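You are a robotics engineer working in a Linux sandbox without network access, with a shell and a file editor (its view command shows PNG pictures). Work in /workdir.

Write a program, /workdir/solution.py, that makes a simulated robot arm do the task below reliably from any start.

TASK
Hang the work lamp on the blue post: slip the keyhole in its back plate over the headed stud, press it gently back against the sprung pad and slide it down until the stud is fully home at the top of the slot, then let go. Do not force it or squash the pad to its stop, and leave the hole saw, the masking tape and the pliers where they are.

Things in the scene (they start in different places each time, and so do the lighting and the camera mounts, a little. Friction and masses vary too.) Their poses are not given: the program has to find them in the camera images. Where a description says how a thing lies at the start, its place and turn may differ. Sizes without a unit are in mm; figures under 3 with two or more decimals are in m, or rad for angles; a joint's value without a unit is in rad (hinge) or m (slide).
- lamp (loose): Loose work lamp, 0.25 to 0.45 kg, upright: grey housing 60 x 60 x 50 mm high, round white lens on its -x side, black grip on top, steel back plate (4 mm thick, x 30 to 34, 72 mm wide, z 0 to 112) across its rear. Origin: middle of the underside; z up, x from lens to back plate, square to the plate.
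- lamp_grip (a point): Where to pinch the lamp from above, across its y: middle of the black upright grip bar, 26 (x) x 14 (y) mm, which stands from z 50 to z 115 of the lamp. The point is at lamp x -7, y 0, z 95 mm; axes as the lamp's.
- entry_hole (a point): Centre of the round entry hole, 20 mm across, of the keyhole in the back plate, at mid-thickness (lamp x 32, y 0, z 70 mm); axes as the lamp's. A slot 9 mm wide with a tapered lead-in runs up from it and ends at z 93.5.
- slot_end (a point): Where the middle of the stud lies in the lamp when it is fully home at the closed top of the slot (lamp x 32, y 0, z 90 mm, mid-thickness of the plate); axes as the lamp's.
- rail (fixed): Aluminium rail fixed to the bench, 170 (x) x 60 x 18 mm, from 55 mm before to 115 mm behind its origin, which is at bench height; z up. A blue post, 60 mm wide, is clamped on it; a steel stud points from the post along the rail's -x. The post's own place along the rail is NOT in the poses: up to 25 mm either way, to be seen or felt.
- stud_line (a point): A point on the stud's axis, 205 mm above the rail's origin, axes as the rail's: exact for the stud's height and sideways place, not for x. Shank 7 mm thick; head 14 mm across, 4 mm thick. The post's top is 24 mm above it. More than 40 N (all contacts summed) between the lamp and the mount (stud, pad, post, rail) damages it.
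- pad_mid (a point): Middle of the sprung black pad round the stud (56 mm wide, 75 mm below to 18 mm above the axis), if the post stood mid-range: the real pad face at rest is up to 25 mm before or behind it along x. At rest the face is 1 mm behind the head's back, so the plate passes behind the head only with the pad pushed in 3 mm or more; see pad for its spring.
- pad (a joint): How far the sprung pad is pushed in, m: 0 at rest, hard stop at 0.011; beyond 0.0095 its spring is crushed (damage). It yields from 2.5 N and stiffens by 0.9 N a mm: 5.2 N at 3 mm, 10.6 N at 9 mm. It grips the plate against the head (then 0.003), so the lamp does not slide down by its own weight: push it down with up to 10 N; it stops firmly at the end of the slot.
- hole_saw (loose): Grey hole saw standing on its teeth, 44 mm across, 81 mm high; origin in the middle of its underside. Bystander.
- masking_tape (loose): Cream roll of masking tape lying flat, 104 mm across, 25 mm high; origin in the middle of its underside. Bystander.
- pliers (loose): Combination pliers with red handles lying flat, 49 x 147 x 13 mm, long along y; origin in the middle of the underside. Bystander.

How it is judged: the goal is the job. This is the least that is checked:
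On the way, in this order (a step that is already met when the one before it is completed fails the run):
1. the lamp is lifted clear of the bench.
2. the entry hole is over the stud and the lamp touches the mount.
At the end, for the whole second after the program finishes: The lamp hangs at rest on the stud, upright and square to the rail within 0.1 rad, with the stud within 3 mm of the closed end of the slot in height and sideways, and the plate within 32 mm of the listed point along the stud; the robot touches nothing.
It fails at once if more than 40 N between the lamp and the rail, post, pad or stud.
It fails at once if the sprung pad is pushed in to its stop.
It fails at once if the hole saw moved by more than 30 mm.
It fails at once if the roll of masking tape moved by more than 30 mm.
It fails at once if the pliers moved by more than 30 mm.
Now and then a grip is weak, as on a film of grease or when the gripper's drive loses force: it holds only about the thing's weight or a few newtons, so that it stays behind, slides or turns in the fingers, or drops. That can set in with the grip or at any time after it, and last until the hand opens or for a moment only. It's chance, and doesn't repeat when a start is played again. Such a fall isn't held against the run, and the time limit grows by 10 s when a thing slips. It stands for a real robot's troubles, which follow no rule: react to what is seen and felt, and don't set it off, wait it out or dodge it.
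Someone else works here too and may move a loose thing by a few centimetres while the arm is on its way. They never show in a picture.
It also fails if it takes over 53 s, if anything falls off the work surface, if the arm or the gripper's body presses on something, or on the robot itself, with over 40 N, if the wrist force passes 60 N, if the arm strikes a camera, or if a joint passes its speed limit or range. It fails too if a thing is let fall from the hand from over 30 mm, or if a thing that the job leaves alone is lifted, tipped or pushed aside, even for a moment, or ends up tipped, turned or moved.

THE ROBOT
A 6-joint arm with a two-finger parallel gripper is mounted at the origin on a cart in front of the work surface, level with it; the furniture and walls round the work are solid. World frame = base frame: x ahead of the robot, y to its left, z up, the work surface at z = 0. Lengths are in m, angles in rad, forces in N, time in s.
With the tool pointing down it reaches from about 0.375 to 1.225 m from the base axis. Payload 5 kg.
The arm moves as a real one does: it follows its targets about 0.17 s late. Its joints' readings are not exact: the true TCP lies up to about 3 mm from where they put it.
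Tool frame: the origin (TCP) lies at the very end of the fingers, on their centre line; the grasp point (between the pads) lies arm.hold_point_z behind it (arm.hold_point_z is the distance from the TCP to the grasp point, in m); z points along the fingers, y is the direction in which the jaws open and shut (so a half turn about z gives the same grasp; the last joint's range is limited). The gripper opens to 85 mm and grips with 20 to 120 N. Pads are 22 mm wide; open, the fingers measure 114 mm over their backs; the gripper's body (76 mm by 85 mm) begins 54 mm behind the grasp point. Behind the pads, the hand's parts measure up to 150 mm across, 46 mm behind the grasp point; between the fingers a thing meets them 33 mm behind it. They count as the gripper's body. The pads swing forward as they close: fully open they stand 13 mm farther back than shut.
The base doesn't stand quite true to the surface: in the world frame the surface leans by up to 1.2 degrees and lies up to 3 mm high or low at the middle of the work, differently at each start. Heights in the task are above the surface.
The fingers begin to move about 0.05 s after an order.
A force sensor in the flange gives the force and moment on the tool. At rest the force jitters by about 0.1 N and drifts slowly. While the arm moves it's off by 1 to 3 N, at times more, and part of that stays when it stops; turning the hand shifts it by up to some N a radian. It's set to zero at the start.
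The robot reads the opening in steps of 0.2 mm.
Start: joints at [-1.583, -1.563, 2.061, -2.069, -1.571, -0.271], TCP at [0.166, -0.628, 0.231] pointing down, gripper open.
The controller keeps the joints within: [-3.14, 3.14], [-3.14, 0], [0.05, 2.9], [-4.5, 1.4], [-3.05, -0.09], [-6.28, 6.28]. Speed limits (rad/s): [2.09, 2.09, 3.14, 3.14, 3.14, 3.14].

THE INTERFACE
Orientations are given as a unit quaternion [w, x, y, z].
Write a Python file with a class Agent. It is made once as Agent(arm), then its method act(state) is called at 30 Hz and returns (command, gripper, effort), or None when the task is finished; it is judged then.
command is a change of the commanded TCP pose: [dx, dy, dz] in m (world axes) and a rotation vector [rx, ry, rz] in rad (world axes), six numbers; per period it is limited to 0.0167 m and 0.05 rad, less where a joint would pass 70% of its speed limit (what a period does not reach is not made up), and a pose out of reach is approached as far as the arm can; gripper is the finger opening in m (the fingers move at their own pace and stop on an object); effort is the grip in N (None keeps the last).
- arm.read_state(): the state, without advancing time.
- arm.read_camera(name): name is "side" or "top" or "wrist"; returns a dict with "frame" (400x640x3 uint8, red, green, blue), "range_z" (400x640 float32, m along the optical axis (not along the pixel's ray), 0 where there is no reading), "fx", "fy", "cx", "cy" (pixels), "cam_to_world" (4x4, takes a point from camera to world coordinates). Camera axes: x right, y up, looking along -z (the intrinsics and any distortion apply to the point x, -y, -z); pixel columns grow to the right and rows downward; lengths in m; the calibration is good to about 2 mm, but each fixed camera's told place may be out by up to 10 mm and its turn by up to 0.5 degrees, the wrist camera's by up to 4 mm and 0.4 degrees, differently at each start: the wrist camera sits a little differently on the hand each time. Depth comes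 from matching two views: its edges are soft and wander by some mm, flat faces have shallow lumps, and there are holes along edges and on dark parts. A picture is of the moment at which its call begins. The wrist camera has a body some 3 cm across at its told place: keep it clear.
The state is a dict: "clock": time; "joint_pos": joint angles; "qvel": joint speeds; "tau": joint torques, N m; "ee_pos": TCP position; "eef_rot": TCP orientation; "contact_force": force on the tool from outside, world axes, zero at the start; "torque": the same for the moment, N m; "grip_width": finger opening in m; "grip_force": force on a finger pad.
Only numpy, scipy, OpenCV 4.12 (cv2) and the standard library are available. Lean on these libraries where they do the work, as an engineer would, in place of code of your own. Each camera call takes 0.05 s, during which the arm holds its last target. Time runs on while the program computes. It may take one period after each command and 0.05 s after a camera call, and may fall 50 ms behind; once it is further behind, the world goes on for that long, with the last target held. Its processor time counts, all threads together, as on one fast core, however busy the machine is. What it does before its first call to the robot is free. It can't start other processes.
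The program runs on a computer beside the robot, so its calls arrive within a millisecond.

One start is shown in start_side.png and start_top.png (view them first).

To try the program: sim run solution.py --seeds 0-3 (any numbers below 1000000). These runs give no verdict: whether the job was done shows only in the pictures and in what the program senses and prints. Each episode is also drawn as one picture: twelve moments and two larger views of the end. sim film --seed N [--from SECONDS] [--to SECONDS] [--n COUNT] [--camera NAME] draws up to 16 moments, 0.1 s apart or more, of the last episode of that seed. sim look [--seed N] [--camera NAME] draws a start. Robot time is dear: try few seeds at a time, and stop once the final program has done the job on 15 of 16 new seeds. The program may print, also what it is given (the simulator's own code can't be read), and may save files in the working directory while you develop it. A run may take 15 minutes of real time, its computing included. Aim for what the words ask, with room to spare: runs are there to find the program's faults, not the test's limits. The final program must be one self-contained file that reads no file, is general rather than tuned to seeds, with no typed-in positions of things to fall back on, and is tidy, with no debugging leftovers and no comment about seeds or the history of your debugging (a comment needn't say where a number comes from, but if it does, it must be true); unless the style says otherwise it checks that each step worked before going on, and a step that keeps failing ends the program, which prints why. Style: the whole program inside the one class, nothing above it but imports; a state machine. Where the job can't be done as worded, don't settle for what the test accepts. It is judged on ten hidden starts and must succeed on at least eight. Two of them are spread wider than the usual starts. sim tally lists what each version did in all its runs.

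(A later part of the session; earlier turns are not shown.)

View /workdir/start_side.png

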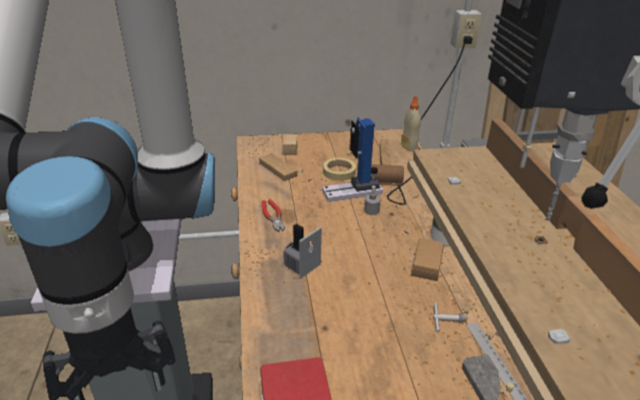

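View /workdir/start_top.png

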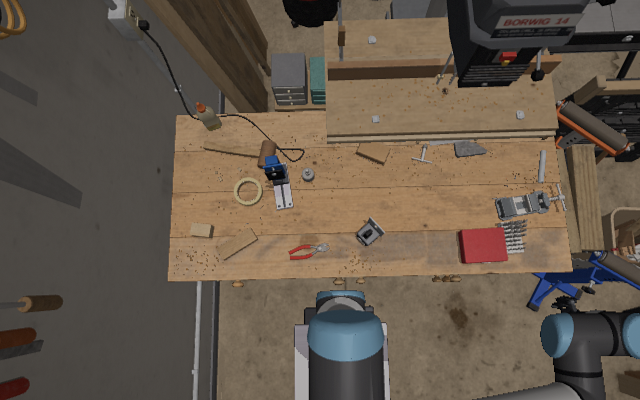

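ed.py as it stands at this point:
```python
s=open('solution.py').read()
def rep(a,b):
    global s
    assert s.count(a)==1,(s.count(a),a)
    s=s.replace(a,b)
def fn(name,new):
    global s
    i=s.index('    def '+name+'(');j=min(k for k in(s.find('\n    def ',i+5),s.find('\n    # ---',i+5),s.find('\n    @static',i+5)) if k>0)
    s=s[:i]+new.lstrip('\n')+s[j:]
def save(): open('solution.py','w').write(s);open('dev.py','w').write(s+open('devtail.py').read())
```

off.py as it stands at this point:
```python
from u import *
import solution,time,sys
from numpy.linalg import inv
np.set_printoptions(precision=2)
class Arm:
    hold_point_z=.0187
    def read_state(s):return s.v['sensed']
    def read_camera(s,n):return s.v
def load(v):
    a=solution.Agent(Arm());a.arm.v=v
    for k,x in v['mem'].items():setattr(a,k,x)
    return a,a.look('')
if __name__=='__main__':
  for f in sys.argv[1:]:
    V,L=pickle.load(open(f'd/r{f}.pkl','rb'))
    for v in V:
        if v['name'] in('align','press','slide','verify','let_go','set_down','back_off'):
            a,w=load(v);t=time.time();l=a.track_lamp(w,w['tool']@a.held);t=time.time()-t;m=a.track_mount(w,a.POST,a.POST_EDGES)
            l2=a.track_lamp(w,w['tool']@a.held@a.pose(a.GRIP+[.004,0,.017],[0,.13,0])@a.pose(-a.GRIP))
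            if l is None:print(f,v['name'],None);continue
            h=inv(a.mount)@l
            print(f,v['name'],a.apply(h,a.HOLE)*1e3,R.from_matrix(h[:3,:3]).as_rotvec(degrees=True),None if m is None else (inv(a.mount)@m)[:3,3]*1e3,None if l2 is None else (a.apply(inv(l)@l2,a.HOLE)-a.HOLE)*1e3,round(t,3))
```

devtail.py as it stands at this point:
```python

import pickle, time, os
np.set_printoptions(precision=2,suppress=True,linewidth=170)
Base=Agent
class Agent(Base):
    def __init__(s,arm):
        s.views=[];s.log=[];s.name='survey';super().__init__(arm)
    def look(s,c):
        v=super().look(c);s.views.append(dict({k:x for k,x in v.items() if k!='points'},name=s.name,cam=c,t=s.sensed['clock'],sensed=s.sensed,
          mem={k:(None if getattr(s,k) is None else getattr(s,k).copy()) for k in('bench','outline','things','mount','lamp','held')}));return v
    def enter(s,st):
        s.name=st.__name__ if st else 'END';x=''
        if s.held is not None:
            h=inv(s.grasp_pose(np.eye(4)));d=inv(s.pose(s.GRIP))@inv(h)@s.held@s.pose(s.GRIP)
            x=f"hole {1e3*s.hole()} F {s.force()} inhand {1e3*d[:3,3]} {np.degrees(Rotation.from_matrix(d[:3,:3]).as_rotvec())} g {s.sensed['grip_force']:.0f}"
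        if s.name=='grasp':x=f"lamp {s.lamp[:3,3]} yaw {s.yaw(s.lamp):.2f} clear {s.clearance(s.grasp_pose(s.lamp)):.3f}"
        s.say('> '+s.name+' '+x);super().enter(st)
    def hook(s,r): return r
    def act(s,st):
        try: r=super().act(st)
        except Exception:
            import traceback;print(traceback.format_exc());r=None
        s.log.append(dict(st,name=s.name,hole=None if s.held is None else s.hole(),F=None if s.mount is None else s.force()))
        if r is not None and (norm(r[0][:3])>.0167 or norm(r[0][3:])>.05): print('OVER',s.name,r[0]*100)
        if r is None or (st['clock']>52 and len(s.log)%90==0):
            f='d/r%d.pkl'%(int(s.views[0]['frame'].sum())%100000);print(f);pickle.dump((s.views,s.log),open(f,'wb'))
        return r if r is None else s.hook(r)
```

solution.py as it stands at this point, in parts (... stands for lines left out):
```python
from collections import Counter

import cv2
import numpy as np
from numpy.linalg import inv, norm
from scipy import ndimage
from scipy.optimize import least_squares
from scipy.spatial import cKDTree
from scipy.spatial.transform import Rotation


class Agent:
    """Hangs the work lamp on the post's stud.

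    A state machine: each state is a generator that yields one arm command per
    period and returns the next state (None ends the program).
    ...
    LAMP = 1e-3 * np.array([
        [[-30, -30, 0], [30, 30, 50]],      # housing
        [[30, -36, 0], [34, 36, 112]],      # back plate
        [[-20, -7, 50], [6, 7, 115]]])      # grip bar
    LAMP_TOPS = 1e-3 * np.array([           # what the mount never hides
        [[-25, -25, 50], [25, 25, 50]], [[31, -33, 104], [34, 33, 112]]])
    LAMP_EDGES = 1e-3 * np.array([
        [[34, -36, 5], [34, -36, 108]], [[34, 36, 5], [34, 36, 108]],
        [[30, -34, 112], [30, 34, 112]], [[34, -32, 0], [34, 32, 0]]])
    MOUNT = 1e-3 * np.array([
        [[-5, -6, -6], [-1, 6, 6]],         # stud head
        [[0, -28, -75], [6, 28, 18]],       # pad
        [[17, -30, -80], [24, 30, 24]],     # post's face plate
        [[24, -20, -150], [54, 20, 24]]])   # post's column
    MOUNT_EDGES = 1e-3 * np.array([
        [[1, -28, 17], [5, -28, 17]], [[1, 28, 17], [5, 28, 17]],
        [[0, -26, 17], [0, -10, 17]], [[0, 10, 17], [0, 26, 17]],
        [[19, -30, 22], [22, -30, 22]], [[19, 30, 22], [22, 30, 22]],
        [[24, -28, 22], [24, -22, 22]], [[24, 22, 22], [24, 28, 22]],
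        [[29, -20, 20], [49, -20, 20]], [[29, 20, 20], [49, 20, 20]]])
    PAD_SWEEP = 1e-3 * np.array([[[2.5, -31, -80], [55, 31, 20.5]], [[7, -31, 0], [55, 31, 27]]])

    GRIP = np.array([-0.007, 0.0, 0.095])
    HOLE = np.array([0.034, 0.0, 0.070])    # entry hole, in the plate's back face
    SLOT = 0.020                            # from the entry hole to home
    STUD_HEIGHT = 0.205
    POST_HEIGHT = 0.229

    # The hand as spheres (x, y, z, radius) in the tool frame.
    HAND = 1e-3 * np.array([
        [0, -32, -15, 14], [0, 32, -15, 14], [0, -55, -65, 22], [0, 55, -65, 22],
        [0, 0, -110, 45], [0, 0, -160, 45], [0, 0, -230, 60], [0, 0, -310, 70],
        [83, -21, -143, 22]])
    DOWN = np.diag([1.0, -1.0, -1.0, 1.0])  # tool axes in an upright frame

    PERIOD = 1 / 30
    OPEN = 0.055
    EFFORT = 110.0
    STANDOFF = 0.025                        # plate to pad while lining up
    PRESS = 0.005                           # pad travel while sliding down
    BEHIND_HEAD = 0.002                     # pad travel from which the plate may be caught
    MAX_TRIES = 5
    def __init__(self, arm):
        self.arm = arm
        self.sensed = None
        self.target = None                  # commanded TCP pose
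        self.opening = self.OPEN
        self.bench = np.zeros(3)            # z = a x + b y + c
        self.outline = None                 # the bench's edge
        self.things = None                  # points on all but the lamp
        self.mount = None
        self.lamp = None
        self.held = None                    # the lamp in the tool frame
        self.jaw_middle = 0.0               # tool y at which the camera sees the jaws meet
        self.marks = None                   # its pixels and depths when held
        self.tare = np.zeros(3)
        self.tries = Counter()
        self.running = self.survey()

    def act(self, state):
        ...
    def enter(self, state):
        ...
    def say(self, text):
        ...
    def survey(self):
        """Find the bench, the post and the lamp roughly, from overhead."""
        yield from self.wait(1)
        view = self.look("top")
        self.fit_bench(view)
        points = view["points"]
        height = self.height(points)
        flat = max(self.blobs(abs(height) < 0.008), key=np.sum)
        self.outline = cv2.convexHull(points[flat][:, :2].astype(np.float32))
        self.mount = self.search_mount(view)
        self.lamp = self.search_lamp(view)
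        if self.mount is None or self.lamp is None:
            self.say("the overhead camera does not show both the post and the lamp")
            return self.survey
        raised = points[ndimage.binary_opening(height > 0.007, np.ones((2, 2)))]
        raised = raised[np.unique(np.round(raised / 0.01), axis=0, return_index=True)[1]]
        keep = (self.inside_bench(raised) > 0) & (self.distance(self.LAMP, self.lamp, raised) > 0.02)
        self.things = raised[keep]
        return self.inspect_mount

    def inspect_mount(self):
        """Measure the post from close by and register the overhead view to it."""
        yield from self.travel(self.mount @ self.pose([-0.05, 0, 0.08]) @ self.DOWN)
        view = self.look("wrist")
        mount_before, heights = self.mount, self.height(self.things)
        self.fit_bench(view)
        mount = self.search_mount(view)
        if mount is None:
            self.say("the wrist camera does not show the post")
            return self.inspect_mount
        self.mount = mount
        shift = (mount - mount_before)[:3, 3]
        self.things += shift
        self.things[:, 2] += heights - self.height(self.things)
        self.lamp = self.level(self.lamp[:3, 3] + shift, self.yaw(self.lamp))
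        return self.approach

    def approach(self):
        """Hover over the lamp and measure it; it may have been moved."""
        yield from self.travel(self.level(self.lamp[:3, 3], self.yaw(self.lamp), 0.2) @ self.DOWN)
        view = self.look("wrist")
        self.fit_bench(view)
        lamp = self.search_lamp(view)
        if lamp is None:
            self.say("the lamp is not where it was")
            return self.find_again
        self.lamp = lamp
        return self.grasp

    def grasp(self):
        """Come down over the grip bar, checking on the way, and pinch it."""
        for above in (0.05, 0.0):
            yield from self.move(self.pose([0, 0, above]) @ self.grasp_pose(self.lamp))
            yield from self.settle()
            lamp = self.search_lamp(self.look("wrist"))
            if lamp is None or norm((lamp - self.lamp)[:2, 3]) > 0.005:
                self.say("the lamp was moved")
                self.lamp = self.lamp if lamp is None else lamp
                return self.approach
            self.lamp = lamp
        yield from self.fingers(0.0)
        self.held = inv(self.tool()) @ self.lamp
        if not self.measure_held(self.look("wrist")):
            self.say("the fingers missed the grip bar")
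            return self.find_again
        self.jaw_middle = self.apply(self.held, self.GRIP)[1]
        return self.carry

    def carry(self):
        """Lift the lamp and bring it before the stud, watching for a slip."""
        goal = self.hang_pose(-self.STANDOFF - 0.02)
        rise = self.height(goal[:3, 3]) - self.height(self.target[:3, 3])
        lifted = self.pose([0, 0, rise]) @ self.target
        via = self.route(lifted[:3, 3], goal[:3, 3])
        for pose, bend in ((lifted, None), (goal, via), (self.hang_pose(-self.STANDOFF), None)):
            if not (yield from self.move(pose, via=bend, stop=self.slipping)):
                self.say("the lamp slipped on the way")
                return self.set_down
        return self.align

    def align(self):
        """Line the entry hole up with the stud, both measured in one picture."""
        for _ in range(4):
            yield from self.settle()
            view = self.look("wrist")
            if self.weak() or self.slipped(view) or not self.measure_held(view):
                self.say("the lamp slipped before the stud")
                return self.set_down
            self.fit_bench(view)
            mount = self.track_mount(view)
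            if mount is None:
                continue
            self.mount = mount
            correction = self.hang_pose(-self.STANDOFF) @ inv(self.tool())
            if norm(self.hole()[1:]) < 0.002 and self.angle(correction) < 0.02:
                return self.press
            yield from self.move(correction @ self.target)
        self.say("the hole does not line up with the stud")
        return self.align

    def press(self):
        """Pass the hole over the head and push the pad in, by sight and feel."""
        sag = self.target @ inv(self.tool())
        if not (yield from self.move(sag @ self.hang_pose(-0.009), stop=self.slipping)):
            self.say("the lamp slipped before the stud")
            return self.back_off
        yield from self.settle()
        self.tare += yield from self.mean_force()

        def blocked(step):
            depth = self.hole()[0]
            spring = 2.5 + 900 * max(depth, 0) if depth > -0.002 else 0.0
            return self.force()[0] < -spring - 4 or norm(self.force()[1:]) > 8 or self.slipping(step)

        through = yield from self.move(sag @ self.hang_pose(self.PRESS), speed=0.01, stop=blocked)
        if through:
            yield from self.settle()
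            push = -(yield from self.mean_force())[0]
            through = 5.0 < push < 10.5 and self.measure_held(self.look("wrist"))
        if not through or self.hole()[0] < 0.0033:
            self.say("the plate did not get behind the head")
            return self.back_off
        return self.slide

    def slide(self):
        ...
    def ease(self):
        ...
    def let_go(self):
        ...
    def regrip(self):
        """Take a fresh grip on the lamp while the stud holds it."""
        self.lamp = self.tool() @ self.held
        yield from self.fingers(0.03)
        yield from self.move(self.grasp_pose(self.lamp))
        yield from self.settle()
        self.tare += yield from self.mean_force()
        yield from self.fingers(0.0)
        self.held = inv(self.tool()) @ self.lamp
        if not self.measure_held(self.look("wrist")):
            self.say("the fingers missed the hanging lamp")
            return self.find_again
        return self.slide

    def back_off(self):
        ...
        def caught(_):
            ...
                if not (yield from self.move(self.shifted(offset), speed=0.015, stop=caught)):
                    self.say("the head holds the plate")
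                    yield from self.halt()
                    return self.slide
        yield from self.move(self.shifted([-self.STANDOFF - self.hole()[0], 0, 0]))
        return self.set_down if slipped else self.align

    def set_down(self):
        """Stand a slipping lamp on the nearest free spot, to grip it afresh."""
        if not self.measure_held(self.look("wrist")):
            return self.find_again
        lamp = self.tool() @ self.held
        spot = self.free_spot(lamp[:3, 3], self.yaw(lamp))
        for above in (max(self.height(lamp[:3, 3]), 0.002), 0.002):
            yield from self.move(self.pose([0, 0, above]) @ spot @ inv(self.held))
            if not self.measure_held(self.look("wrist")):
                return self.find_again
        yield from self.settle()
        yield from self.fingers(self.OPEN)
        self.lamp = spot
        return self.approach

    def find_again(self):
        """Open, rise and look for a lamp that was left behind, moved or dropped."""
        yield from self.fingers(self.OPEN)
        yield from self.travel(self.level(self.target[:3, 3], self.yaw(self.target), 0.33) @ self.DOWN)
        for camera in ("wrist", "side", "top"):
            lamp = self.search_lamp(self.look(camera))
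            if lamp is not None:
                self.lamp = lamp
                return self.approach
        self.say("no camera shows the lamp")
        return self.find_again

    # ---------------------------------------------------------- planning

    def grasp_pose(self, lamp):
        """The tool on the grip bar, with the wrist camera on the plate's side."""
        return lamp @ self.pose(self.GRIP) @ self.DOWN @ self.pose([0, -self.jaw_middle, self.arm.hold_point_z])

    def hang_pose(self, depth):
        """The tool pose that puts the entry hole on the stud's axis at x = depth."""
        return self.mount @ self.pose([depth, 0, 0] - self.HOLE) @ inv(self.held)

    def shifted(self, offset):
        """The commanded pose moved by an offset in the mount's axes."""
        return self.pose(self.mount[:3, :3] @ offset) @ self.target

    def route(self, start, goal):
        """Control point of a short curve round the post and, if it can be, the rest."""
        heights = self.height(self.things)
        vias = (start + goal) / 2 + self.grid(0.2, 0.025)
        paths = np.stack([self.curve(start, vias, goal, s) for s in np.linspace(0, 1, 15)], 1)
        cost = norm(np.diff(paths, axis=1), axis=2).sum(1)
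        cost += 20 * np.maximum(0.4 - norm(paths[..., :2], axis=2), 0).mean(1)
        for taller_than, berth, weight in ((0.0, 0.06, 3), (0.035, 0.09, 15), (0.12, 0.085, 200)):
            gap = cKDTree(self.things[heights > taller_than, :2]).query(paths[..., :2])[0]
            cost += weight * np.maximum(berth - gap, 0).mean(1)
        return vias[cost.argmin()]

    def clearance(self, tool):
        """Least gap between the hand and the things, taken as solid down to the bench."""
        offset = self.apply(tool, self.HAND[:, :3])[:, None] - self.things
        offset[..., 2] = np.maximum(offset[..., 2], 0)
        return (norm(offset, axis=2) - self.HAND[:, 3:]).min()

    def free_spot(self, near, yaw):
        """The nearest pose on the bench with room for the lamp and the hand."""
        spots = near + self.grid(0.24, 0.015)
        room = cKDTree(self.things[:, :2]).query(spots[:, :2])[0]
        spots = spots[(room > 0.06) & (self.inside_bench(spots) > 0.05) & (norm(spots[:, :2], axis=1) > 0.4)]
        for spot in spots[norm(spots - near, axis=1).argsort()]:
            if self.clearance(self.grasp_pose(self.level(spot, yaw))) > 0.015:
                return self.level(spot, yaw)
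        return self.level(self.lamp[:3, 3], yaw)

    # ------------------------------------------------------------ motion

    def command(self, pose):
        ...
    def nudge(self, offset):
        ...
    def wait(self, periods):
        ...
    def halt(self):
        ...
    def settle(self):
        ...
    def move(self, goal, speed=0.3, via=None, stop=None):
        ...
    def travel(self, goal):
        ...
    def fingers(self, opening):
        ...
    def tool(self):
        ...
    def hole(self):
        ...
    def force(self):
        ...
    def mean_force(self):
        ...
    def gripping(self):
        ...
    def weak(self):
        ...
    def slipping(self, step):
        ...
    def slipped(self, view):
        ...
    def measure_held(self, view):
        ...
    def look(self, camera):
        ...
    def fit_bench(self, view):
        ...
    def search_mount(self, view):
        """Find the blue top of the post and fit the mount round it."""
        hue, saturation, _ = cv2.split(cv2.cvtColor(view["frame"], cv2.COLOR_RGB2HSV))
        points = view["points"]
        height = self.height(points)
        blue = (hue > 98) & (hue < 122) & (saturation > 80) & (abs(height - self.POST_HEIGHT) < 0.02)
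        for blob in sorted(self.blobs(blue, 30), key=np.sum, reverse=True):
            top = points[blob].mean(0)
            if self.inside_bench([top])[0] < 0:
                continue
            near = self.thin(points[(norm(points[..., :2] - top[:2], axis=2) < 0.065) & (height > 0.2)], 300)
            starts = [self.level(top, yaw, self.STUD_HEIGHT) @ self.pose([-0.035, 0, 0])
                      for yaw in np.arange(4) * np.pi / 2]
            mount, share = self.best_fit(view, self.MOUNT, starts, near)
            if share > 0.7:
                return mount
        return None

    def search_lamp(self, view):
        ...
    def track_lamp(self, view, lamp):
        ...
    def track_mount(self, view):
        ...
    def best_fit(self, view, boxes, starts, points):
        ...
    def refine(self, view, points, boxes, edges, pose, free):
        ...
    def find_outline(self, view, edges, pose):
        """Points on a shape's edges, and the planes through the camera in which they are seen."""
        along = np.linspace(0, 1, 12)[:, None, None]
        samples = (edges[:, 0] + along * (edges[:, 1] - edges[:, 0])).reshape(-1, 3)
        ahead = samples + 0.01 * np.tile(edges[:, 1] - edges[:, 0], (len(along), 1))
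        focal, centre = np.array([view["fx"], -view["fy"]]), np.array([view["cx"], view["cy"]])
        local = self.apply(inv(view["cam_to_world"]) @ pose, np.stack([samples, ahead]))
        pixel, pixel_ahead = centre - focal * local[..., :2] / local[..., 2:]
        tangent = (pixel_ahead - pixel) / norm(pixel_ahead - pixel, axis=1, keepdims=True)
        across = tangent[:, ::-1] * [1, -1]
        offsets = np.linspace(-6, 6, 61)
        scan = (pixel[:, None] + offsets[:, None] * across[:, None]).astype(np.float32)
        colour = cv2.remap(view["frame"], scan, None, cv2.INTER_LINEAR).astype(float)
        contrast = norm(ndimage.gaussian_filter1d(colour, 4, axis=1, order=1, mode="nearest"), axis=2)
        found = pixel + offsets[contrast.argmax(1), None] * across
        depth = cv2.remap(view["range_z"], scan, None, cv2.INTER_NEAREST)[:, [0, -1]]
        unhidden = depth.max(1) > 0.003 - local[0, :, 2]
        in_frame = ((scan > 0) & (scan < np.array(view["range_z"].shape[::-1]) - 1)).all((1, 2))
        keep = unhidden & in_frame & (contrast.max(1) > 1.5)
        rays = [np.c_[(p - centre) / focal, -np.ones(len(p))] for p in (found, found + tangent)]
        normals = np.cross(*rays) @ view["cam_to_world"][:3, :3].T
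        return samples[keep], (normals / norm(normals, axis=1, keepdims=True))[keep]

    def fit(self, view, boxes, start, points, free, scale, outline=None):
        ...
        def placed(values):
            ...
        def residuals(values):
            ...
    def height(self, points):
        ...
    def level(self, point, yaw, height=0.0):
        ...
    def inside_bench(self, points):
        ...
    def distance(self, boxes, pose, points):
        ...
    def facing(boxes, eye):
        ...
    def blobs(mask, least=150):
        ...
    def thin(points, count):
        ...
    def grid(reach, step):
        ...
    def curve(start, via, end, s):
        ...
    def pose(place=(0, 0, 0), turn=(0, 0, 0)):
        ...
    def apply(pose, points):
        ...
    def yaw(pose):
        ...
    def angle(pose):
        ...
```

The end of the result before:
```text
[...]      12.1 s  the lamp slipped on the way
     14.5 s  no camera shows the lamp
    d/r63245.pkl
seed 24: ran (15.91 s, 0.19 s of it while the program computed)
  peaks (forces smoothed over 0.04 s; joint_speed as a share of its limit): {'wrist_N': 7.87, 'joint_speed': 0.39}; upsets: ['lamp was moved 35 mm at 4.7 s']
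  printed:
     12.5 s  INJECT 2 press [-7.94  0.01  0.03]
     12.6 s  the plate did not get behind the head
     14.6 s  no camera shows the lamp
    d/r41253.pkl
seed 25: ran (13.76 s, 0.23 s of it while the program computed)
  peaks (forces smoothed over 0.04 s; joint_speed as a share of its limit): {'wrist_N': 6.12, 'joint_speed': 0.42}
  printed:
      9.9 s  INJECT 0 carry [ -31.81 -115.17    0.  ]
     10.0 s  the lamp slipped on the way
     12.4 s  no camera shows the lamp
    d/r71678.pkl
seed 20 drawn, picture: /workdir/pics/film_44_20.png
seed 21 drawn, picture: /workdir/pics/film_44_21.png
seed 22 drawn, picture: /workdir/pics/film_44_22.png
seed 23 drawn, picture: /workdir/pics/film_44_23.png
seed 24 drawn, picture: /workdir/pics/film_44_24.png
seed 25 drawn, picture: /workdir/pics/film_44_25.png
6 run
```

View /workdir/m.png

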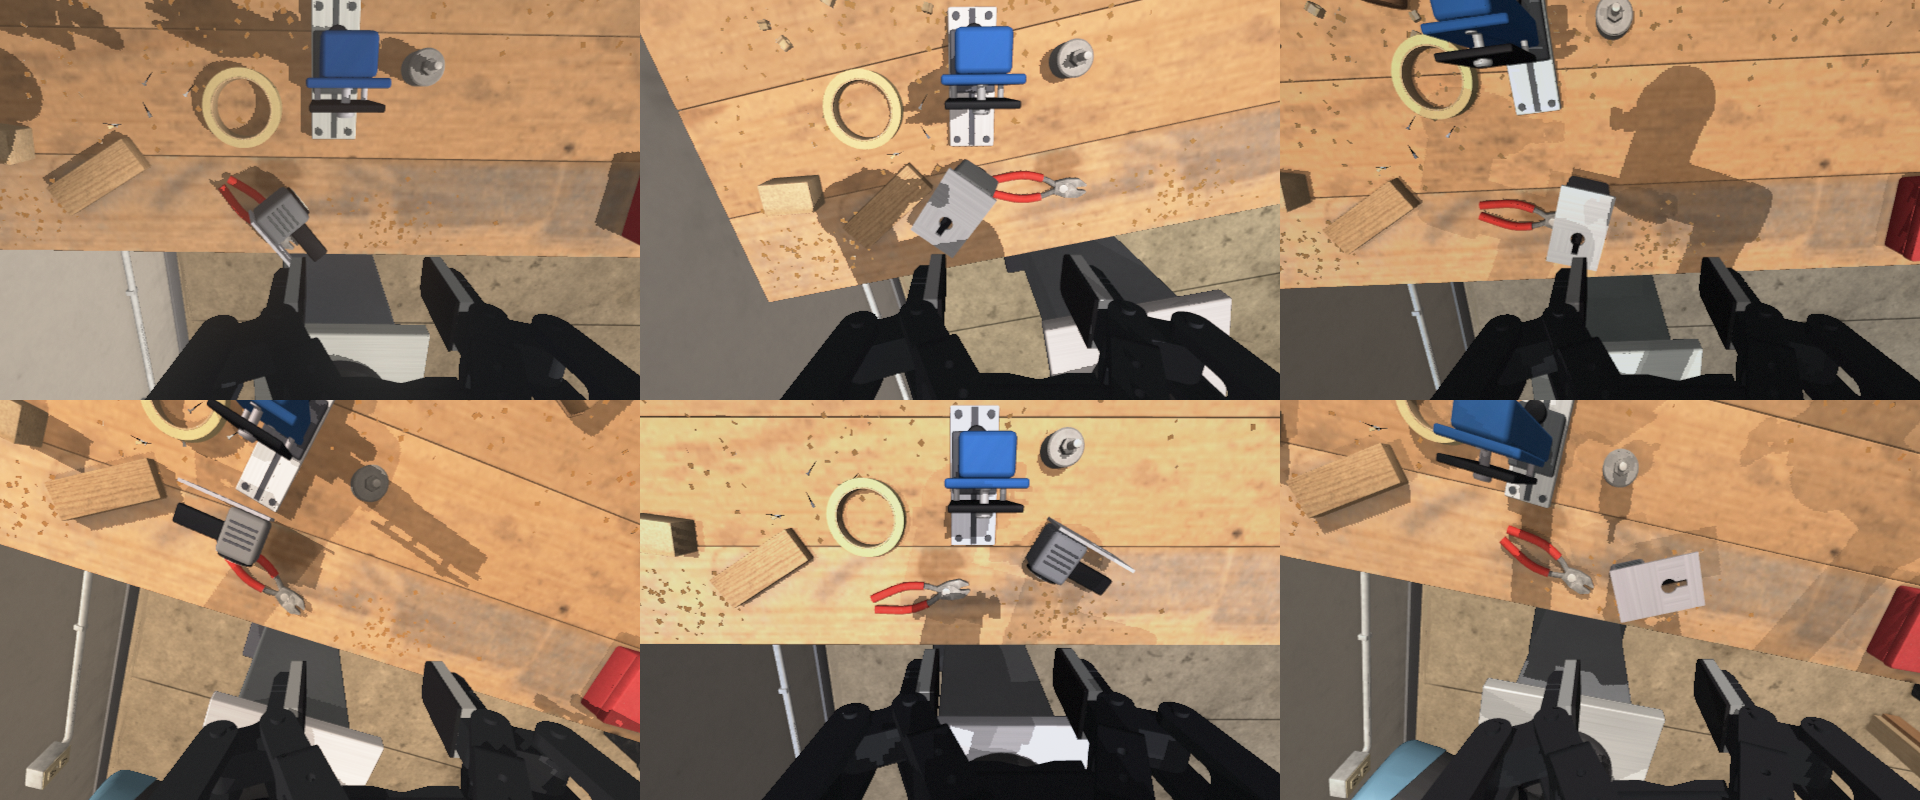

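```bash
cd /workdir; cp solution.py v1.py; python3 - <<'E'
from ed import *
import ed
rep("from scipy.spatial import cKDTree\n","from scipy.spatial import cKDTree\nfrom scipy.spatial.distance import cdist\n")
rep("from collections import Counter\n","from collections import Counter\nfrom itertools import product\n")
i=ed.s.index('    # The hand as spheres');j=ed.s.index('    DOWN =')
rep(ed.s[i:j],'''    MIDDLE = np.array([0.005, 0.0, 0.045])
    # Turns that lay the lamp on its plate, its lens and either side.
    LYING = np.pi / 2 * np.array([[0, 1, 0], [0, -1, 0], [1, 0, 0], [-1, 0, 0]])
    # Ways to pinch it: place, turn of the jaws about its z, leans about the
    # jaws' axis, opening, and how far the hand stays back.
    PINCHES = (
        (GRIP, 0.0, np.linspace(-1.6, 0, 9), 0.055, 0.0),                         # grip bar
        ([0.028, 0, 0.090], 0.0, np.linspace(0.6, 1.6, 6), 0.085, 0.0),           # plate's edges
        ([0.007, 0, 0.102], np.pi / 2, np.linspace(-1.6, 1.6, 17), 0.085, 0.007))  # bar and plate

    # Spheres (x, y, z, radius) round the hand and round the lamp, for clearance.
    HAND = 1e-3 * np.array([
        [0, -40, -18, 14], [0, 40, -18, 14], [0, 0, -10, 12], [0, -55, -65, 22], [0, 55, -65, 22],
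        [0, 0, -110, 45], [0, 0, -160, 45], [0, 0, -230, 60], [0, 0, -310, 80],
        [83, -21, -143, 22]])
    LOAD = 1e-3 * np.array([
        [-22, -22, 10, 12], [-22, 22, 10, 12], [25, -27, 10, 12], [25, 27, 10, 12],
        [0, 0, 33, 35], [28, -28, 102, 13], [28, 28, 102, 13]])
    WRIST = np.array([0.0, 0.0, -0.31])
    INNER_REACH = 0.375
''')
rep("    POST_HEIGHT = 0.229\n\n","    POST_HEIGHT = 0.229\n")
rep("        self.things = None                  # points on all but the lamp","        self.things = np.empty((0, 3))      # tops of all but the lamp")
i=ed.s.index('        raised = points[ndimage.binary_opening');j=ed.s.index('        return self.inspect_mount')
rep(ed.s[i:j],"        self.note_things(view)\n")
rep('''        self.lamp = self.search_lamp(view)
        if self.mount is None''','''        self.lamp = self.search_lamp(view)
        if self.mount is None''')
rep('''        self.mount = mount
        shift = (mount - mount_before)[:3, 3]
''','''        self.mount = mount
        closer = self.track_mount(view)
        self.mount = mount if closer is None else closer
        shift = self.apply(self.mount - mount_before, self.MOUNT[2].mean(0) * [1, 1, 0])
''')
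rep('''self.yaw(self.lamp))
        return self.approach

    def approach''','''self.yaw(self.lamp))
        return self.approach

    def approach''')
fn('approach','''
    def approach(self):
        """Hover over the lamp and measure it; it may have been moved."""
        yield from self.travel(self.level(self.lamp[:3, 3], self.yaw(self.lamp), 0.2) @ self.DOWN)
        view = self.look("wrist")
        self.fit_bench(view)
        lamp = self.search_lamp(view, within=0.15)
        if lamp is None:
            self.say("the lamp does not stand where it was")
            return self.find_again
        self.lamp = lamp
        self.note_things(view)
        if self.headroom([self.grasp_pose(lamp)], 0.004) < 0:
            self.say("no room for the wrist camera behind the lamp")
            return self.restand
        return self.grasp
''')
rep('''lamp = self.search_lamp(self.look("wrist"))
            if lamp is None or norm((lamp - self.lamp)[:2, 3]) > 0.005:''','''lamp = self.search_lamp(self.look("wrist"), within=0.1)
            if lamp is None or norm((lamp - self.lamp)[:2, 3]) > 0.005 or self.angle(lamp @ inv(self.lamp)) > 0.1:''')
fn('carry','''
    def carry(self):
        """Carry the lamp low over the bench and raise it before the stud, watching for a slip."""
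        standoff, before = self.hang_pose(-self.STANDOFF), self.hang_pose(-0.06)
        start, end = self.raised(self.target, 0.02), self.raised(before, -0.09)
        via = self.route(start[:3, 3], end[:3, 3])
        rise = np.clip(-self.headroom(self.sweep(start, end, via), 0.018, self.held), 0, 0.11)
        legs = ((self.raised(start, rise), None), (self.raised(end, rise), via + [0, 0, rise]),
                (standoff, before[:3, 3]))
        for pose, bend in legs:
            if not (yield from self.move(pose, via=bend, stop=self.slipping)):
                self.say("the grip weakened or the lamp slipped on the way")
                return self.set_down
        return self.align
''')
rep("norm(self.hole()[1:]) < 0.002 and","norm(self.hole()[1:]) < 0.003 and")
rep("speed=0.01, stop=blocked","speed=0.012, stop=blocked")
fn('set_down','''
    def set_down(self):
        """Stand a slipping lamp on the nearest free spot, to grip it afresh."""
        if not self.measure_held(self.look("wrist")) and not self.gripping():
            return self.find_again
        lamp = self.target @ self.held
        spot = self.free_spot(self.level(lamp[:3, 3], self.yaw(lamp)), [self.pinch()])
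        if spot is None:
            self.say("giving up: no free spot to set the lamp down")
            return None
        over = self.raised(spot, np.clip(self.height(lamp[:3, 3]), 0.002, 0.025)) @ inv(self.held)
        via = np.r_[over[:2, 3], self.target[2, 3]]
        lack = -self.headroom(self.sweep(self.target, over, via)[4:], 0.005, self.held)
        yield from self.move(self.raised(over, np.clip(2 * lack, 0, 0.1)), via=via)
        for _ in range(2):
            if not self.measure_held(self.look("wrist")) and not self.gripping():
                return self.find_again
            resting = self.force()[2]
            gap = self.height((self.target @ self.held)[:3, 3])
            down = self.raised(spot, 0.002 if gap < 0.03 else 0.025) @ inv(self.held)
            if not (yield from self.move(down, speed=max(2 * gap, 0.03), stop=lambda _: self.force()[2] > resting + 8)):
                yield from self.halt()
                break
            if gap < 0.03:
                break
        yield from self.settle()
        yield from self.fingers(self.OPEN)
        self.lamp = spot
        return self.approach
''')
fn('find_again','''
    def find_again(self):
        """Open, rise and look for a lamp that was left behind, moved or dropped."""
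        yield from self.fingers(0.085)
        place = self.target[:3, 3]
        self.lamp = self.level(place, 0.0)
        yaw = self.heading(self.target) + (np.pi / 2 if self.lost else 0.0)
        yield from self.travel(self.level(place, yaw, 0.3) @ self.pose([-0.04, 0, 0]) @ self.DOWN)
        for camera in ("wrist", "side"):
            lamp = self.search_lamp(self.look(camera), within=0.4, fallen=True)
            self.lost = lamp is None
            if not self.lost:
                self.lamp = lamp
                standing = lamp[2, 2] > 0.995 and self.height(lamp[:3, 3]) < 0.005
                return self.approach if standing else self.restand
        self.say("no camera shows the lamp")
        return self.find_again

    def restand(self):
        """Stand a fallen or hemmed-in lamp on a free spot, or first turn it so that it can be."""
        middle = self.apply(self.lamp, self.MIDDLE)
        yield from self.travel(self.level(middle, self.heading(self.target), 0.22) @ self.DOWN)
        lamp = self.search_lamp(self.look("wrist"), within=0.15, fallen=True)
        if lamp is None:
            self.say("the lamp does not lie where it was")
            return self.find_again
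        plan = self.plan_restand(lamp)
        if plan is None:
            self.say("giving up: the hand cannot get at the lamp as it lies")
            return None
        pinch, opening, self.lamp = plan
        self.opening, back = opening, self.pose([0, 0, -0.06])
        yield from self.travel(lamp @ pinch @ back, least=0.16)
        yield from self.move_gently(lamp @ pinch)
        yield from self.fingers(0.0)
        if not self.weak():
            yield from self.move_gently(self.raised(self.target, 0.012))
            overhang = self.apply(inv(self.mount) @ lamp, self.LOAD[:, :3])[:, 0].max() + 0.025
            if overhang > 0 and abs(self.apply(inv(self.mount), middle)[1]) < 0.06:
                yield from self.move_gently(self.shifted([-overhang, 0, 0]))
        if self.weak():
            self.say("no firm hold on the lamp")
            yield from self.fingers(opening)
            yield from self.move(self.target @ back)
            return self.find_again
        yield from self.travel(self.raised(self.lamp, 0.025) @ pinch, least=0.15, held=inv(pinch))
        yield from self.move_gently(self.raised(self.lamp, 0.003) @ pinch)
        yield from self.fingers(opening)
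        yield from self.move(self.target @ back)
        return self.approach if self.lamp[2, 2] > 0.995 else self.restand
''')
rep("        self.held = None  ","        self.lost = False\n        self.held = None  ")
fn('grasp_pose','''
    def pinch(self, place=GRIP, turn=0.0, lean=0.0, flip=0.0, back=0.0):
        """A tool pose in the lamp's frame; by default on the grip bar, camera on the plate's side."""
        jaws = self.pose(place, [0, 0, turn]) @ self.pose(turn=[0, lean, 0]) @ self.pose(turn=[0, 0, flip])
        return jaws @ self.DOWN @ self.pose([0, -self.jaw_middle, self.arm.hold_point_z - back])

    def grasp_pose(self, lamp):
        return lamp @ self.pinch()

    def raised(self, pose, rise):
        return self.pose([0, 0, rise]) @ pose
''')
fn('clearance','''
    def headroom(self, tools, margin, held=None):
        """How far the hand and its load could sink at these poses before they come too near a thing."""
        spheres = self.HAND
        if held is not None:
            spheres = np.vstack([spheres, np.c_[self.apply(held, self.LOAD[:, :3]), self.LOAD[:, 3]]])
        centres = np.vstack([self.apply(tool, spheres[:, :3]) for tool in tools])
        radii = np.tile(spheres[:, 3], len(tools)) + margin
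        overlap = radii[:, None] ** 2 - cdist(centres[:, :2], self.things[:, :2], "sqeuclidean")
        i, j = np.nonzero(overlap > 0)
        return (centres[i, 2] - np.sqrt(overlap[i, j]) - self.things[j, 2]).min(initial=1.0)

    def reachable(self, tool):
        """Whether the arm can take a pose with the hand off the bench and the wrist off the base."""
        lowest = (self.height(self.apply(tool, self.HAND[:, :3])) - self.HAND[:, 3]).min()
        return tool[2, 2] < -0.55 and lowest > 0.004 and norm(self.apply(tool, self.WRIST)[:2]) > self.INNER_REACH
''')
fn('free_spot','''
    def free_spot(self, lamp, pinches, berth=0.012):
        """The lamp's pose shifted along the bench to the nearest place with room for these pinches."""
        middle = self.apply(lamp, self.MIDDLE)
        shifts = self.grid(0.3, 0.015)
        shifts[:, 2] = shifts[:, :2] @ self.bench[:2]
        room = cKDTree(self.things[:, :2]).query((middle + shifts)[:, :2])[0]
        shifts = shifts[(room > 0.04 + berth) & (self.inside_bench(middle + shifts) > 0.04 + berth)]
        for shift in shifts[norm(shifts, axis=1).argsort()]:
            spot = self.pose(shift) @ lamp
            if all(self.reachable(spot @ pinch) and self.headroom([spot @ pinch], 0.012, inv(pinch)) > 0
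                   for pinch in pinches):
                return spot
        return None

    def plan_restand(self, lamp):
        """A pinch, its opening and where to put the lamp: upright if a pinch allows it."""
        options = []
        for place, turn, leans, opening, back in self.PINCHES:
            for lean, flip in product(leans, (0.0, np.pi)):
                pinch = self.pinch(place, turn, lean, flip, back)
                tool = lamp @ pinch
                if self.reachable(tool) and abs(tool[2, 1]) < 0.4 and self.headroom([tool], 0.003) > 0:
                    options.append((pinch, opening, tool[2, 2] + opening + 0.01 * self.angle(tool @ inv(self.target))))
        righting = [option for option in options if option[0][2, 2] < -0.6]
        middle = self.apply(lamp, self.MIDDLE)
        outward = np.arctan2(middle[1], middle[0])
        if righting:
            pinch, opening, _ = min(righting, key=lambda option: option[2] + option[0][2, 2])
            yaw = self.heading(lamp @ pinch) - self.heading(pinch)
            goals = [self.level(middle, yaw + turn) for turn in (0, -0.8, 0.8, -1.6, 1.6)]
            pinches = [pinch, self.pinch()]
        elif options and abs(lamp[2, 2]) < 0.7:
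            pinch, opening, _ = min(options, key=lambda option: option[2])
            lying = max((self.pose(turn=turn) for turn in self.LYING), key=lambda pose: pose[2, :3] @ lamp[2, :3])
            yaw = outward - np.arctan2(lying[1, 2], lying[0, 2])
            goals = [self.level(middle, yaw + turn, 0.036) @ lying for turn in (-1.3, -0.7, 0, 0.7, 1.3)]
            axis = np.cross(lying[2, :3], [0, 0, 1])
            pinches = [pinch, self.pose(self.GRIP, 0.8 * axis) @ self.pose(-self.GRIP) @ pinch]
        else:
            return None
        spots = [spot for spot in (self.free_spot(goal, pinches, 0.04) for goal in goals) if spot is not None]
        if not spots:
            return None
        return pinch, opening, min(spots, key=lambda spot: 4 * norm((spot - lamp)[:3, 3]) + self.angle(spot @ inv(lamp)))
''')
fn('move','''
    def path(self, start, goal, via=None):
        """A function from 0..1 to the tool's pose, with the way's length and angle."""
        a, b = start[:3, 3], goal[:3, 3]
        via = (a + b) / 2 if via is None else via
        spin = (self.heading(goal) - self.heading(start) + np.pi) % (2 * np.pi) - np.pi
        if abs(spin) > 1.0 and abs(self.sensed["joint_pos"][5] - spin) > 4.5:
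            spin -= 2 * np.pi * np.sign(spin)       # the long way round spares the last joint
        spun = self.pose(turn=[0, 0, spin]) @ start
        tilt = Rotation.from_matrix(spun[:3, :3].T @ goal[:3, :3]).as_rotvec()

        def at(s):
            pose = self.pose(turn=[0, 0, s * spin]) @ start @ self.pose(turn=s * tilt)
            pose[:3, 3] = self.curve(a, via, b, s)
            return pose

        return at, norm(via - a) + norm(b - via), np.hypot(spin, 1.4 * norm(tilt))

    def sweep(self, start, goal, via=None):
        at = self.path(start, goal, via)[0]
        return [at(s) for s in np.linspace(0, 1, 16)]

    def move(self, goal, speed=0.3, via=None, stop=None):
        """Move smoothly to a pose; return False as soon as stop(step) is true."""
        at, length, angle = self.path(self.target, goal, via)
        cruise = max(length / speed, angle / 1.3)
        ramp = np.clip(np.sqrt(length + 0.2 * angle), 0.1, 0.45)
        rate = np.convolve(np.ones(int(max(cruise, ramp) / self.PERIOD) + 1), np.ones(int(ramp / self.PERIOD)))
        for step, s in enumerate(np.cumsum(rate) / rate.sum()):
            if stop and stop(step):
                return False
            yield from self.command(at(s))
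        return True

    def move_gently(self, goal):
        """Move slowly, and stop short on meeting something."""
        before = self.force()
        if not (yield from self.move(goal, speed=0.07, stop=lambda _: norm(self.force() - before) > 12)):
            yield from self.halt()
        yield from self.wait(5)
''')
fn('travel','''
    def travel(self, goal, least=0.2, held=None):
        """Go up to at least a height, across above whatever is in the way, and down."""
        a, b = self.target[:3, 3], goal[:3, 3]
        start, end = self.raised(self.target, max(least - a[2], 0)), self.raised(goal, max(least - b[2], 0))
        via = (start + end)[:3, 3] / 2
        via[:2] *= (norm(a[:2]) + norm(b[:2])) / 2 / norm(via[:2])
        via[2] = max(start[2, 3], end[2, 3])
        rise = np.clip(-self.headroom(self.sweep(start, end, via), 0.02, held), 0, 0.25)
        if start[2, 3] + rise > a[2] + 0.005:
            yield from self.move(self.raised(start, rise))
        yield from self.move(self.raised(end, rise), speed=0.35, via=via + [0, 0, rise])
        for _ in range(3):
            if not np.allclose(self.target, goal, atol=1e-4):
                yield from self.move(goal)
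            yield from self.settle()
            if np.allclose(self.target, goal, atol=1e-4):
                break
''')
fn('search_lamp','''
    def note_things(self, view):
        """Add what stands on the bench, but for the lamp, to the things to keep clear of."""
        smooth = cv2.morphologyEx(view["range_z"], cv2.MORPH_GRADIENT, np.ones((3, 3))) < 0.04 * view["range_z"]
        height = self.height(view["points"])
        points = view["points"][ndimage.binary_opening(height > 0.007, np.ones((2, 2))) & smooth & (height < 0.45)]
        points = points[np.unique(np.round(points / 0.008) @ [1e6, 1e3, 1], return_index=True)[1]]
        points = points[(self.inside_bench(points) > 0) & (norm(points[:, :2] - self.lamp[:2, 3], axis=1) > 0.075)]
        points = np.vstack([self.things, points])
        points = points[np.argsort(-points[:, 2])]
        self.things = points[np.unique(np.round(points[:, :2] / 0.008) @ [1e3, 1], return_index=True)[1]]

    def search_lamp(self, view, within=None, fallen=False):
        """Fit the lamp to every grey raised patch of about its size and keep the best."""
        points = view["points"]
        height = self.height(points)
        raised = (height > 0.028) & (height < 0.15)
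        if within:
            raised &= norm(points[..., :2] - self.lamp[:2, 3], axis=2) < within + 0.06
            tall = self.things[self.height(self.things) > 0.022]
            raised[raised] = np.isinf(cKDTree(tall[:, :2]).query(points[raised][:, :2], distance_upper_bound=0.01)[0])
        saturation = cv2.cvtColor(view["frame"], cv2.COLOR_RGB2HSV)[..., 1]
        best, best_score = None, 0.5
        for blob in self.blobs(raised):
            patch = self.thin(points[blob], 200)
            narrow, wide = sorted(cv2.minAreaRect(patch[:, :2].astype(np.float32))[1])
            middle, top = patch.mean(0), self.height(patch).max()
            if not (narrow > 0.04 and wide < 0.16 and top > (0.055 if fallen else 0.09)
                    and np.median(saturation[blob]) < 80 and self.inside_bench([middle])[0] > -0.02):
                continue
            turns = [[0, 0, 0]] if top > 0.09 else []
            turns += list(self.LYING) if fallen and top < 0.108 else []
            starts = [self.level(middle, yaw, top - 0.034 if any(turn) else self.MIDDLE[2])
                      @ self.pose(turn=turn) @ self.pose(-self.MIDDLE)
                      for turn, yaw in product(turns, np.arange(6) * np.pi / 3)]
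            lamp, score = self.best_fit(view, self.LAMP, starts, patch, range(6) if fallen else (0, 1, 5))
            if score > best_score:
                best, best_score = lamp, score
        return best
''')
fn('best_fit','''
    def best_fit(self, view, boxes, starts, points, free=(0, 1, 5)):
        """Fit a shape from several starts. The score is the share of the points that it
        explains, less the share of its surface through which the camera sees."""
        tolerance = 0.003 + 0.004 * norm(points.mean(0) - view["cam_to_world"][:3, 3])
        scored = []
        for start in starts:
            pose, gaps = self.fit(view, boxes, start, points, list(free), 0.004)
            scored.append((pose, np.mean(1 - np.minimum(gaps / tolerance, 1) ** 2) - self.seen_through(view, boxes, pose)))
        pose = max(scored, key=lambda fit: fit[1])[0]
        pose, gaps = self.fit(view, boxes, pose, points, list(free), tolerance / 4)
        return pose, np.mean(gaps < tolerance) - self.seen_through(view, boxes, pose)

    def seen_through(self, view, boxes, pose):
        """The share of a placed shape's outline within which the measured depth lies well behind it."""
        lattice = np.array(list(product(np.linspace(0.1, 0.9, 5), repeat=3)))[:, None]
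        inside = (boxes[:, 0] + lattice * (boxes[:, 1] - boxes[:, 0])).reshape(1, -1, 3)
        pixels, expected = self.project(view, self.apply(pose, inside))
        measured = cv2.remap(view["range_z"], pixels.astype(np.float32), None, cv2.INTER_NEAREST)
        return np.mean(measured > expected + 0.015)

    def project(self, view, points):
        """Pixels and depths of world points."""
        local = self.apply(inv(view["cam_to_world"]), points)
        return [view["cx"], view["cy"]] + [-view["fx"], view["fy"]] * local[..., :2] / local[..., 2:], -local[..., 2]
''')
rep('''        local = self.apply(inv(view["cam_to_world"]) @ pose, np.stack([samples, ahead]))
        pixel, pixel_ahead = centre - focal * local[..., :2] / local[..., 2:]
''','''        (pixel, pixel_ahead), (expected, _) = self.project(view, self.apply(pose, np.stack([samples, ahead])))
''')
rep("0.003 - local[0, :, 2]","expected + 0.003")
rep('''            mount, share = self.best_fit(view, self.MOUNT, starts, near)
            if share > 0.7:''','''            mount, score = self.best_fit(view, self.MOUNT, starts, near)
            if score > 0.5:''')
save()
E
sed -i 's/s.clearance(s.grasp_pose(s.lamp))/s.headroom([s.grasp_pose(s.lamp)],.004)/' devtail.py
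cat > off2.py <<'E'
from off import *
import re
A=solution.Agent;o=A.best_fit
def bf(s,v,b,*a):
    r=o(s,v,b,*a);print('   ','L' if len(b)==3 else 'M',r[0][:3,3],'up',r[0][2,:3],round(s.yaw(r[0]),2),'score',round(r[1],2),end=';');return r
A.best_fit=bf
st=pickle.load(open('d/e3.pkl','rb'))[1][0]
def surv(v):
    a=A(Arm());a.arm.v=dict(v,sensed=st);a.sensed=st;t=time.time();list(a.survey());print(len(a.things),round(time.time()-t,2));return a
for f in sorted(glob.glob('d/start*')): surv(pickle.load(open(f,'rb'))['top'])
for f in re.findall(r'd/r\d+.pkl',open('o.txt').read()):
    V,L=pickle.load(open(f,'rb'));print(f);surv(V[0])
    for v in V:
        if v['name'] in('find_again','approach','grasp') and v['cam']!='top' and (v['name']=='find_again' or v['mem']['held'] is None):
            a,w=load(v);fa=v['name']=='find_again';a.target=w['tool']
            if fa:a.lamp=w['tool']
            t=time.time();l=a.search_lamp(w,.4 if fa else .15,fa);print(v['name'],v['cam'],round(time.time()-t,2))
            if fa and l is not None and v['cam']=='wrist':
                t=time.time();p=a.plan_restand(l);print('      plan',p and ((l@p[0])[:3,2],p[1],p[2][:3,3],p[2][:3,2]),round(time.time()-t,2))
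E
OMP_NUM_THREADS=1 python3 off2.py
```

```text
    M [0.54 0.16 0.21] up [0.01 0.02 1.  ] -0.1 score 0.96;    L [ 0.54 -0.17  0.  ] up [ 0.02 -0.01  1.  ] 1.32 score 0.81;3161 0.19
    M [0.63 0.03 0.22] up [-0.01  0.    1.  ] -1.03 score 0.93;    L [0.88 0.45 0.02] up [ 0.01 -0.    1.  ] 1.97 score 0.35;    L [ 0.52 -0.07  0.01] up [ 0.   -0.01  1.  ] -3.04 score 0.78;3114 0.23
    M [0.63 0.09 0.2 ] up [-0.01  0.01  1.  ] -0.02 score 0.77;    L [ 0.9   0.48 -0.  ] up [ 0.01 -0.02  1.  ] -2.66 score 0.47;    L [ 0.46 -0.14 -0.01] up [ 0.   -0.02  1.  ] -2.62 score 0.82;3440 0.23
    M [0.57 0.23 0.2 ] up [-0.01 -0.01  1.  ] 0.02 score 0.89;    L [ 0.9   0.45 -0.01] up [-0.01 -0.01  1.  ] -0.71 score 0.36;    L [ 0.65 -0.05  0.  ] up [-0.01  0.01  1.  ] 1.0 score 0.86;3479 0.18
    M [0.56 0.21 0.21] up [-0.01  0.01  1.  ] -0.16 score 0.93;    L [0.89 0.47 0.01] up [-0.01 -0.    1.  ] -1.28 score 0.4;    L [ 0.62 -0.06  0.01] up [-0.   -0.01  1.  ] -2.36 score 0.8;    L [0.6  0.2  0.01] up [ 0.   -0.01  1.  ] -2.94 score 0.47;3415 0.23
    M [0.61 0.1  0.21] up [0.01 0.02 1.  ] 0.03 score 0.7;    L [0.89 0.45 0.02] up [-0.01  0.02  1.  ] -0.88 score 0.36;    L [ 0.49 -0.15  0.  ] up [0.   0.02 1.  ] -0.21 score 0.8;3475 0.19
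    M [0.56 0.11 0.21] up [-0.01 -0.    1.  ] -0.02 score 0.87;    L [0.88 0.46 0.01] up [0.   0.01 1.  ] 1.9 score 0.35;    L [ 0.59 -0.16  0.01] up [0.   0.01 1.  ] 2.05 score 0.82;3392 0.19
    M [0.6  0.22 0.2 ] up [-0.02  0.01  1.  ] 0.25 score 0.97;    L [ 0.6  -0.09 -0.01] up [-0.02  0.01  1.  ] 0.48 score 0.9;3398 0.16
    M [0.58 0.11 0.2 ] up [-0.01 -0.    1.  ] -0.06 score 0.95;    L [ 0.88  0.45 -0.01] up [0.01 0.01 1.  ] 2.33 score 0.33;    L [ 0.59 -0.15 -0.01] up [-0.01 -0.01  1.  ] -0.41 score 0.85;3178 0.18
    M [0.51 0.12 0.21] up [ 0.02 -0.01  1.  ] 0.07 score 0.75;    L [0.88 0.46 0.01] up [-0.01 -0.01  1.  ] 1.82 score 0.35;    L [ 0.56 -0.19  0.01] up [0.01 0.01 1.  ] -1.31 score 0.87;3470 0.17
    M [0.54 0.12 0.21] up [ 0.02 -0.    1.  ] 0.08 score 0.88;    L [0.88 0.44 0.01] up [-0.01 -0.01  1.  ] 2.05 score 0.4;    L [ 0.59 -0.19  0.01] up [ 0.02 -0.    1.  ] 0.13 score 0.83;3481 0.18
    M [0.51 0.05 0.2 ] up [ 0.   -0.01  1.  ] -0.25 score 0.96;    L [ 0.98  0.15 -0.  ] up [-0.    0.01  1.  ] 3.1 score 0.29;    L [ 0.87  0.46 -0.  ] up [-0.01 -0.    1.  ] 1.79 score 0.38;    L [ 0.56 -0.33  0.  ] up [-0.01  0.    1.  ] 2.25 score 0.81;3481 0.2
    M [0.54 0.21 0.2 ] up [-0.    0.02  1.  ] -0.15 score 0.89;    L [ 0.43 -0.17 -0.01] up [-0.   -0.02  1.  ] -2.97 score 0.8;3435 0.15
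    M [0.62 0.21 0.21] up [-0.01 -0.    1.  ] 0.13 score 0.87;    L [ 0.38 -0.29  0.  ] up [-0.   -0.01  1.  ] -1.25 score 0.87;3249 0.15
d/r40108.pkl
    M [0.54 0.02 0.22] up [ 0.01 -0.02  1.  ] -0.05 score 0.86;    L [0.87 0.45 0.01] up [-0.02 -0.    1.  ] 1.9 score 0.31;    L [ 0.51 -0.24  0.02] up [ 0.01 -0.02  1.  ] -0.03 score 0.88;3511 0.2
    L [ 0.48 -0.22  0.01] up [ 0.01 -0.01  1.  ] 0.08 score 0.85;approach wrist 0.06
    L [ 0.48 -0.22  0.01] up [ 0.01 -0.01  1.  ] 0.06 score 0.91;grasp wrist 0.05
    L [ 0.48 -0.22  0.01] up [ 0.01 -0.01  1.  ] 0.08 score 0.9;grasp wrist 0.06
    L [0.41 0.11 0.04] up [ 0.27 -0.96 -0.04] 2.21 score 0.9;find_again wrist 0.38
      plan None 0.0
    L [0.41 0.11 0.03] up [ 0.2  -0.98 -0.07] 2.21 score 0.94;find_again side 0.28
d/r33336.pkl
    M [0.57 0.22 0.22] up [-0.01 -0.01  1.  ] -0.21 score 0.96;    L [0.89 0.46 0.01] up [0.   0.01 1.  ] 2.14 score 0.34;    L [0.61 0.22 0.01] up [ 0.01 -0.01  1.  ] -1.77 score 0.67;    L [ 0.56 -0.14  0.02] up [-0.01  0.01  1.  ] 1.22 score 0.83;3462 0.23
    L [ 0.55 -0.15  0.01] up [-0.02  0.01  1.  ] 1.22 score 0.88;approach wrist 0.06
    L [ 0.55 -0.15  0.01] up [-0.02  0.    1.  ] 1.23 score 0.87;grasp wrist 0.05
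    L [ 0.55 -0.15  0.01] up [-0.02  0.    1.  ] 1.24 score 0.9;grasp wrist 0.07
    L [0.47 0.22 0.05] up [ 0.95 -0.19 -0.23] 1.67 score 0.93;find_again wrist 0.32
      plan (array([ 0.01, -0.28, -0.96]), 0.085, array([ 0.49, -0.01,  0.04]), array([-0.25,  0.97, -0.01])) 0.07
    L [0.45 0.22 0.04] up [ 0.94 -0.25 -0.22] 1.44 score 0.89;find_again side 0.35
d/r96795.pkl
    M [0.63 0.1  0.21] up [-0.01 -0.    1.  ] 0.05 score 0.93;    L [ 0.53 -0.08  0.  ] up [-0.01 -0.01  1.  ] -0.13 score 0.86;3422 0.17
    L [ 0.53 -0.07  0.  ] up [ 0.   -0.01  1.  ] -0.15 score 0.9;approach wrist 0.05
    L [ 0.53 -0.07  0.  ] up [-0.   -0.01  1.  ] -0.15 score 0.9;grasp wrist 0.06
    L [ 0.53 -0.07  0.  ] up [-0.   -0.01  1.  ] -0.15 score 0.94;grasp wrist 0.06
    L [0.48 0.02 0.04] up [ 1.   -0.01 -0.01] 2.1 score 0.9;find_again wrist 0.37
      plan (array([-0.02,  0.  , -1.  ]), 0.085, array([ 0.49, -0.03,  0.04]), array([ 0.19,  0.98, -0.01])) 0.11
    L [0.47 0.03 0.04] up [ 1.   -0.06 -0.01] 1.36 score 0.92;find_again side 0.29
d/r63245.pkl
    M [0.54 0.15 0.21] up [ 0.01 -0.01  1.  ] -0.0 score 0.68;    L [0.59 0.15 0.01] up [-0.01  0.01  1.  ] 3.0 score 0.6;    L [ 0.48 -0.22  0.01] up [-0.01 -0.01  1.  ] 1.85 score 0.83;3157 0.18
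    L [ 0.51 -0.2   0.01] up [-0.02 -0.    1.  ] 1.87 score 0.89;approach wrist 0.07
    L [ 0.51 -0.2   0.01] up [-0.02 -0.01  1.  ] 1.88 score 0.91;grasp wrist 0.05
    L [ 0.5  -0.2   0.01] up [-0.02 -0.01  1.  ] 1.88 score 0.89;grasp wrist 0.06
    L [0.44 0.14 0.05] up [-0.14 -0.99 -0.03] -0.11 score 0.86;find_again wrist 0.33
Traceback (most recent call last):
  File "/workdir/off2.py", line 19, in <module>
    t=time.time();p=a.plan_restand(l);print('      plan',p and ((l@p[0])[:3,2],p[1],p[2][:3,3],p[2][:3,2]),round(time.time()-t,2))
                    ~~~~~~~~~~~~~~^^^
  File "/workdir/solution.py", line 499, in plan_restand
    yaw = self.heading(lamp @ pinch) - self.heading(pinch)
          ^^^^^^^^^^^^
AttributeError: 'Agent' object has no attribute 'heading'
```

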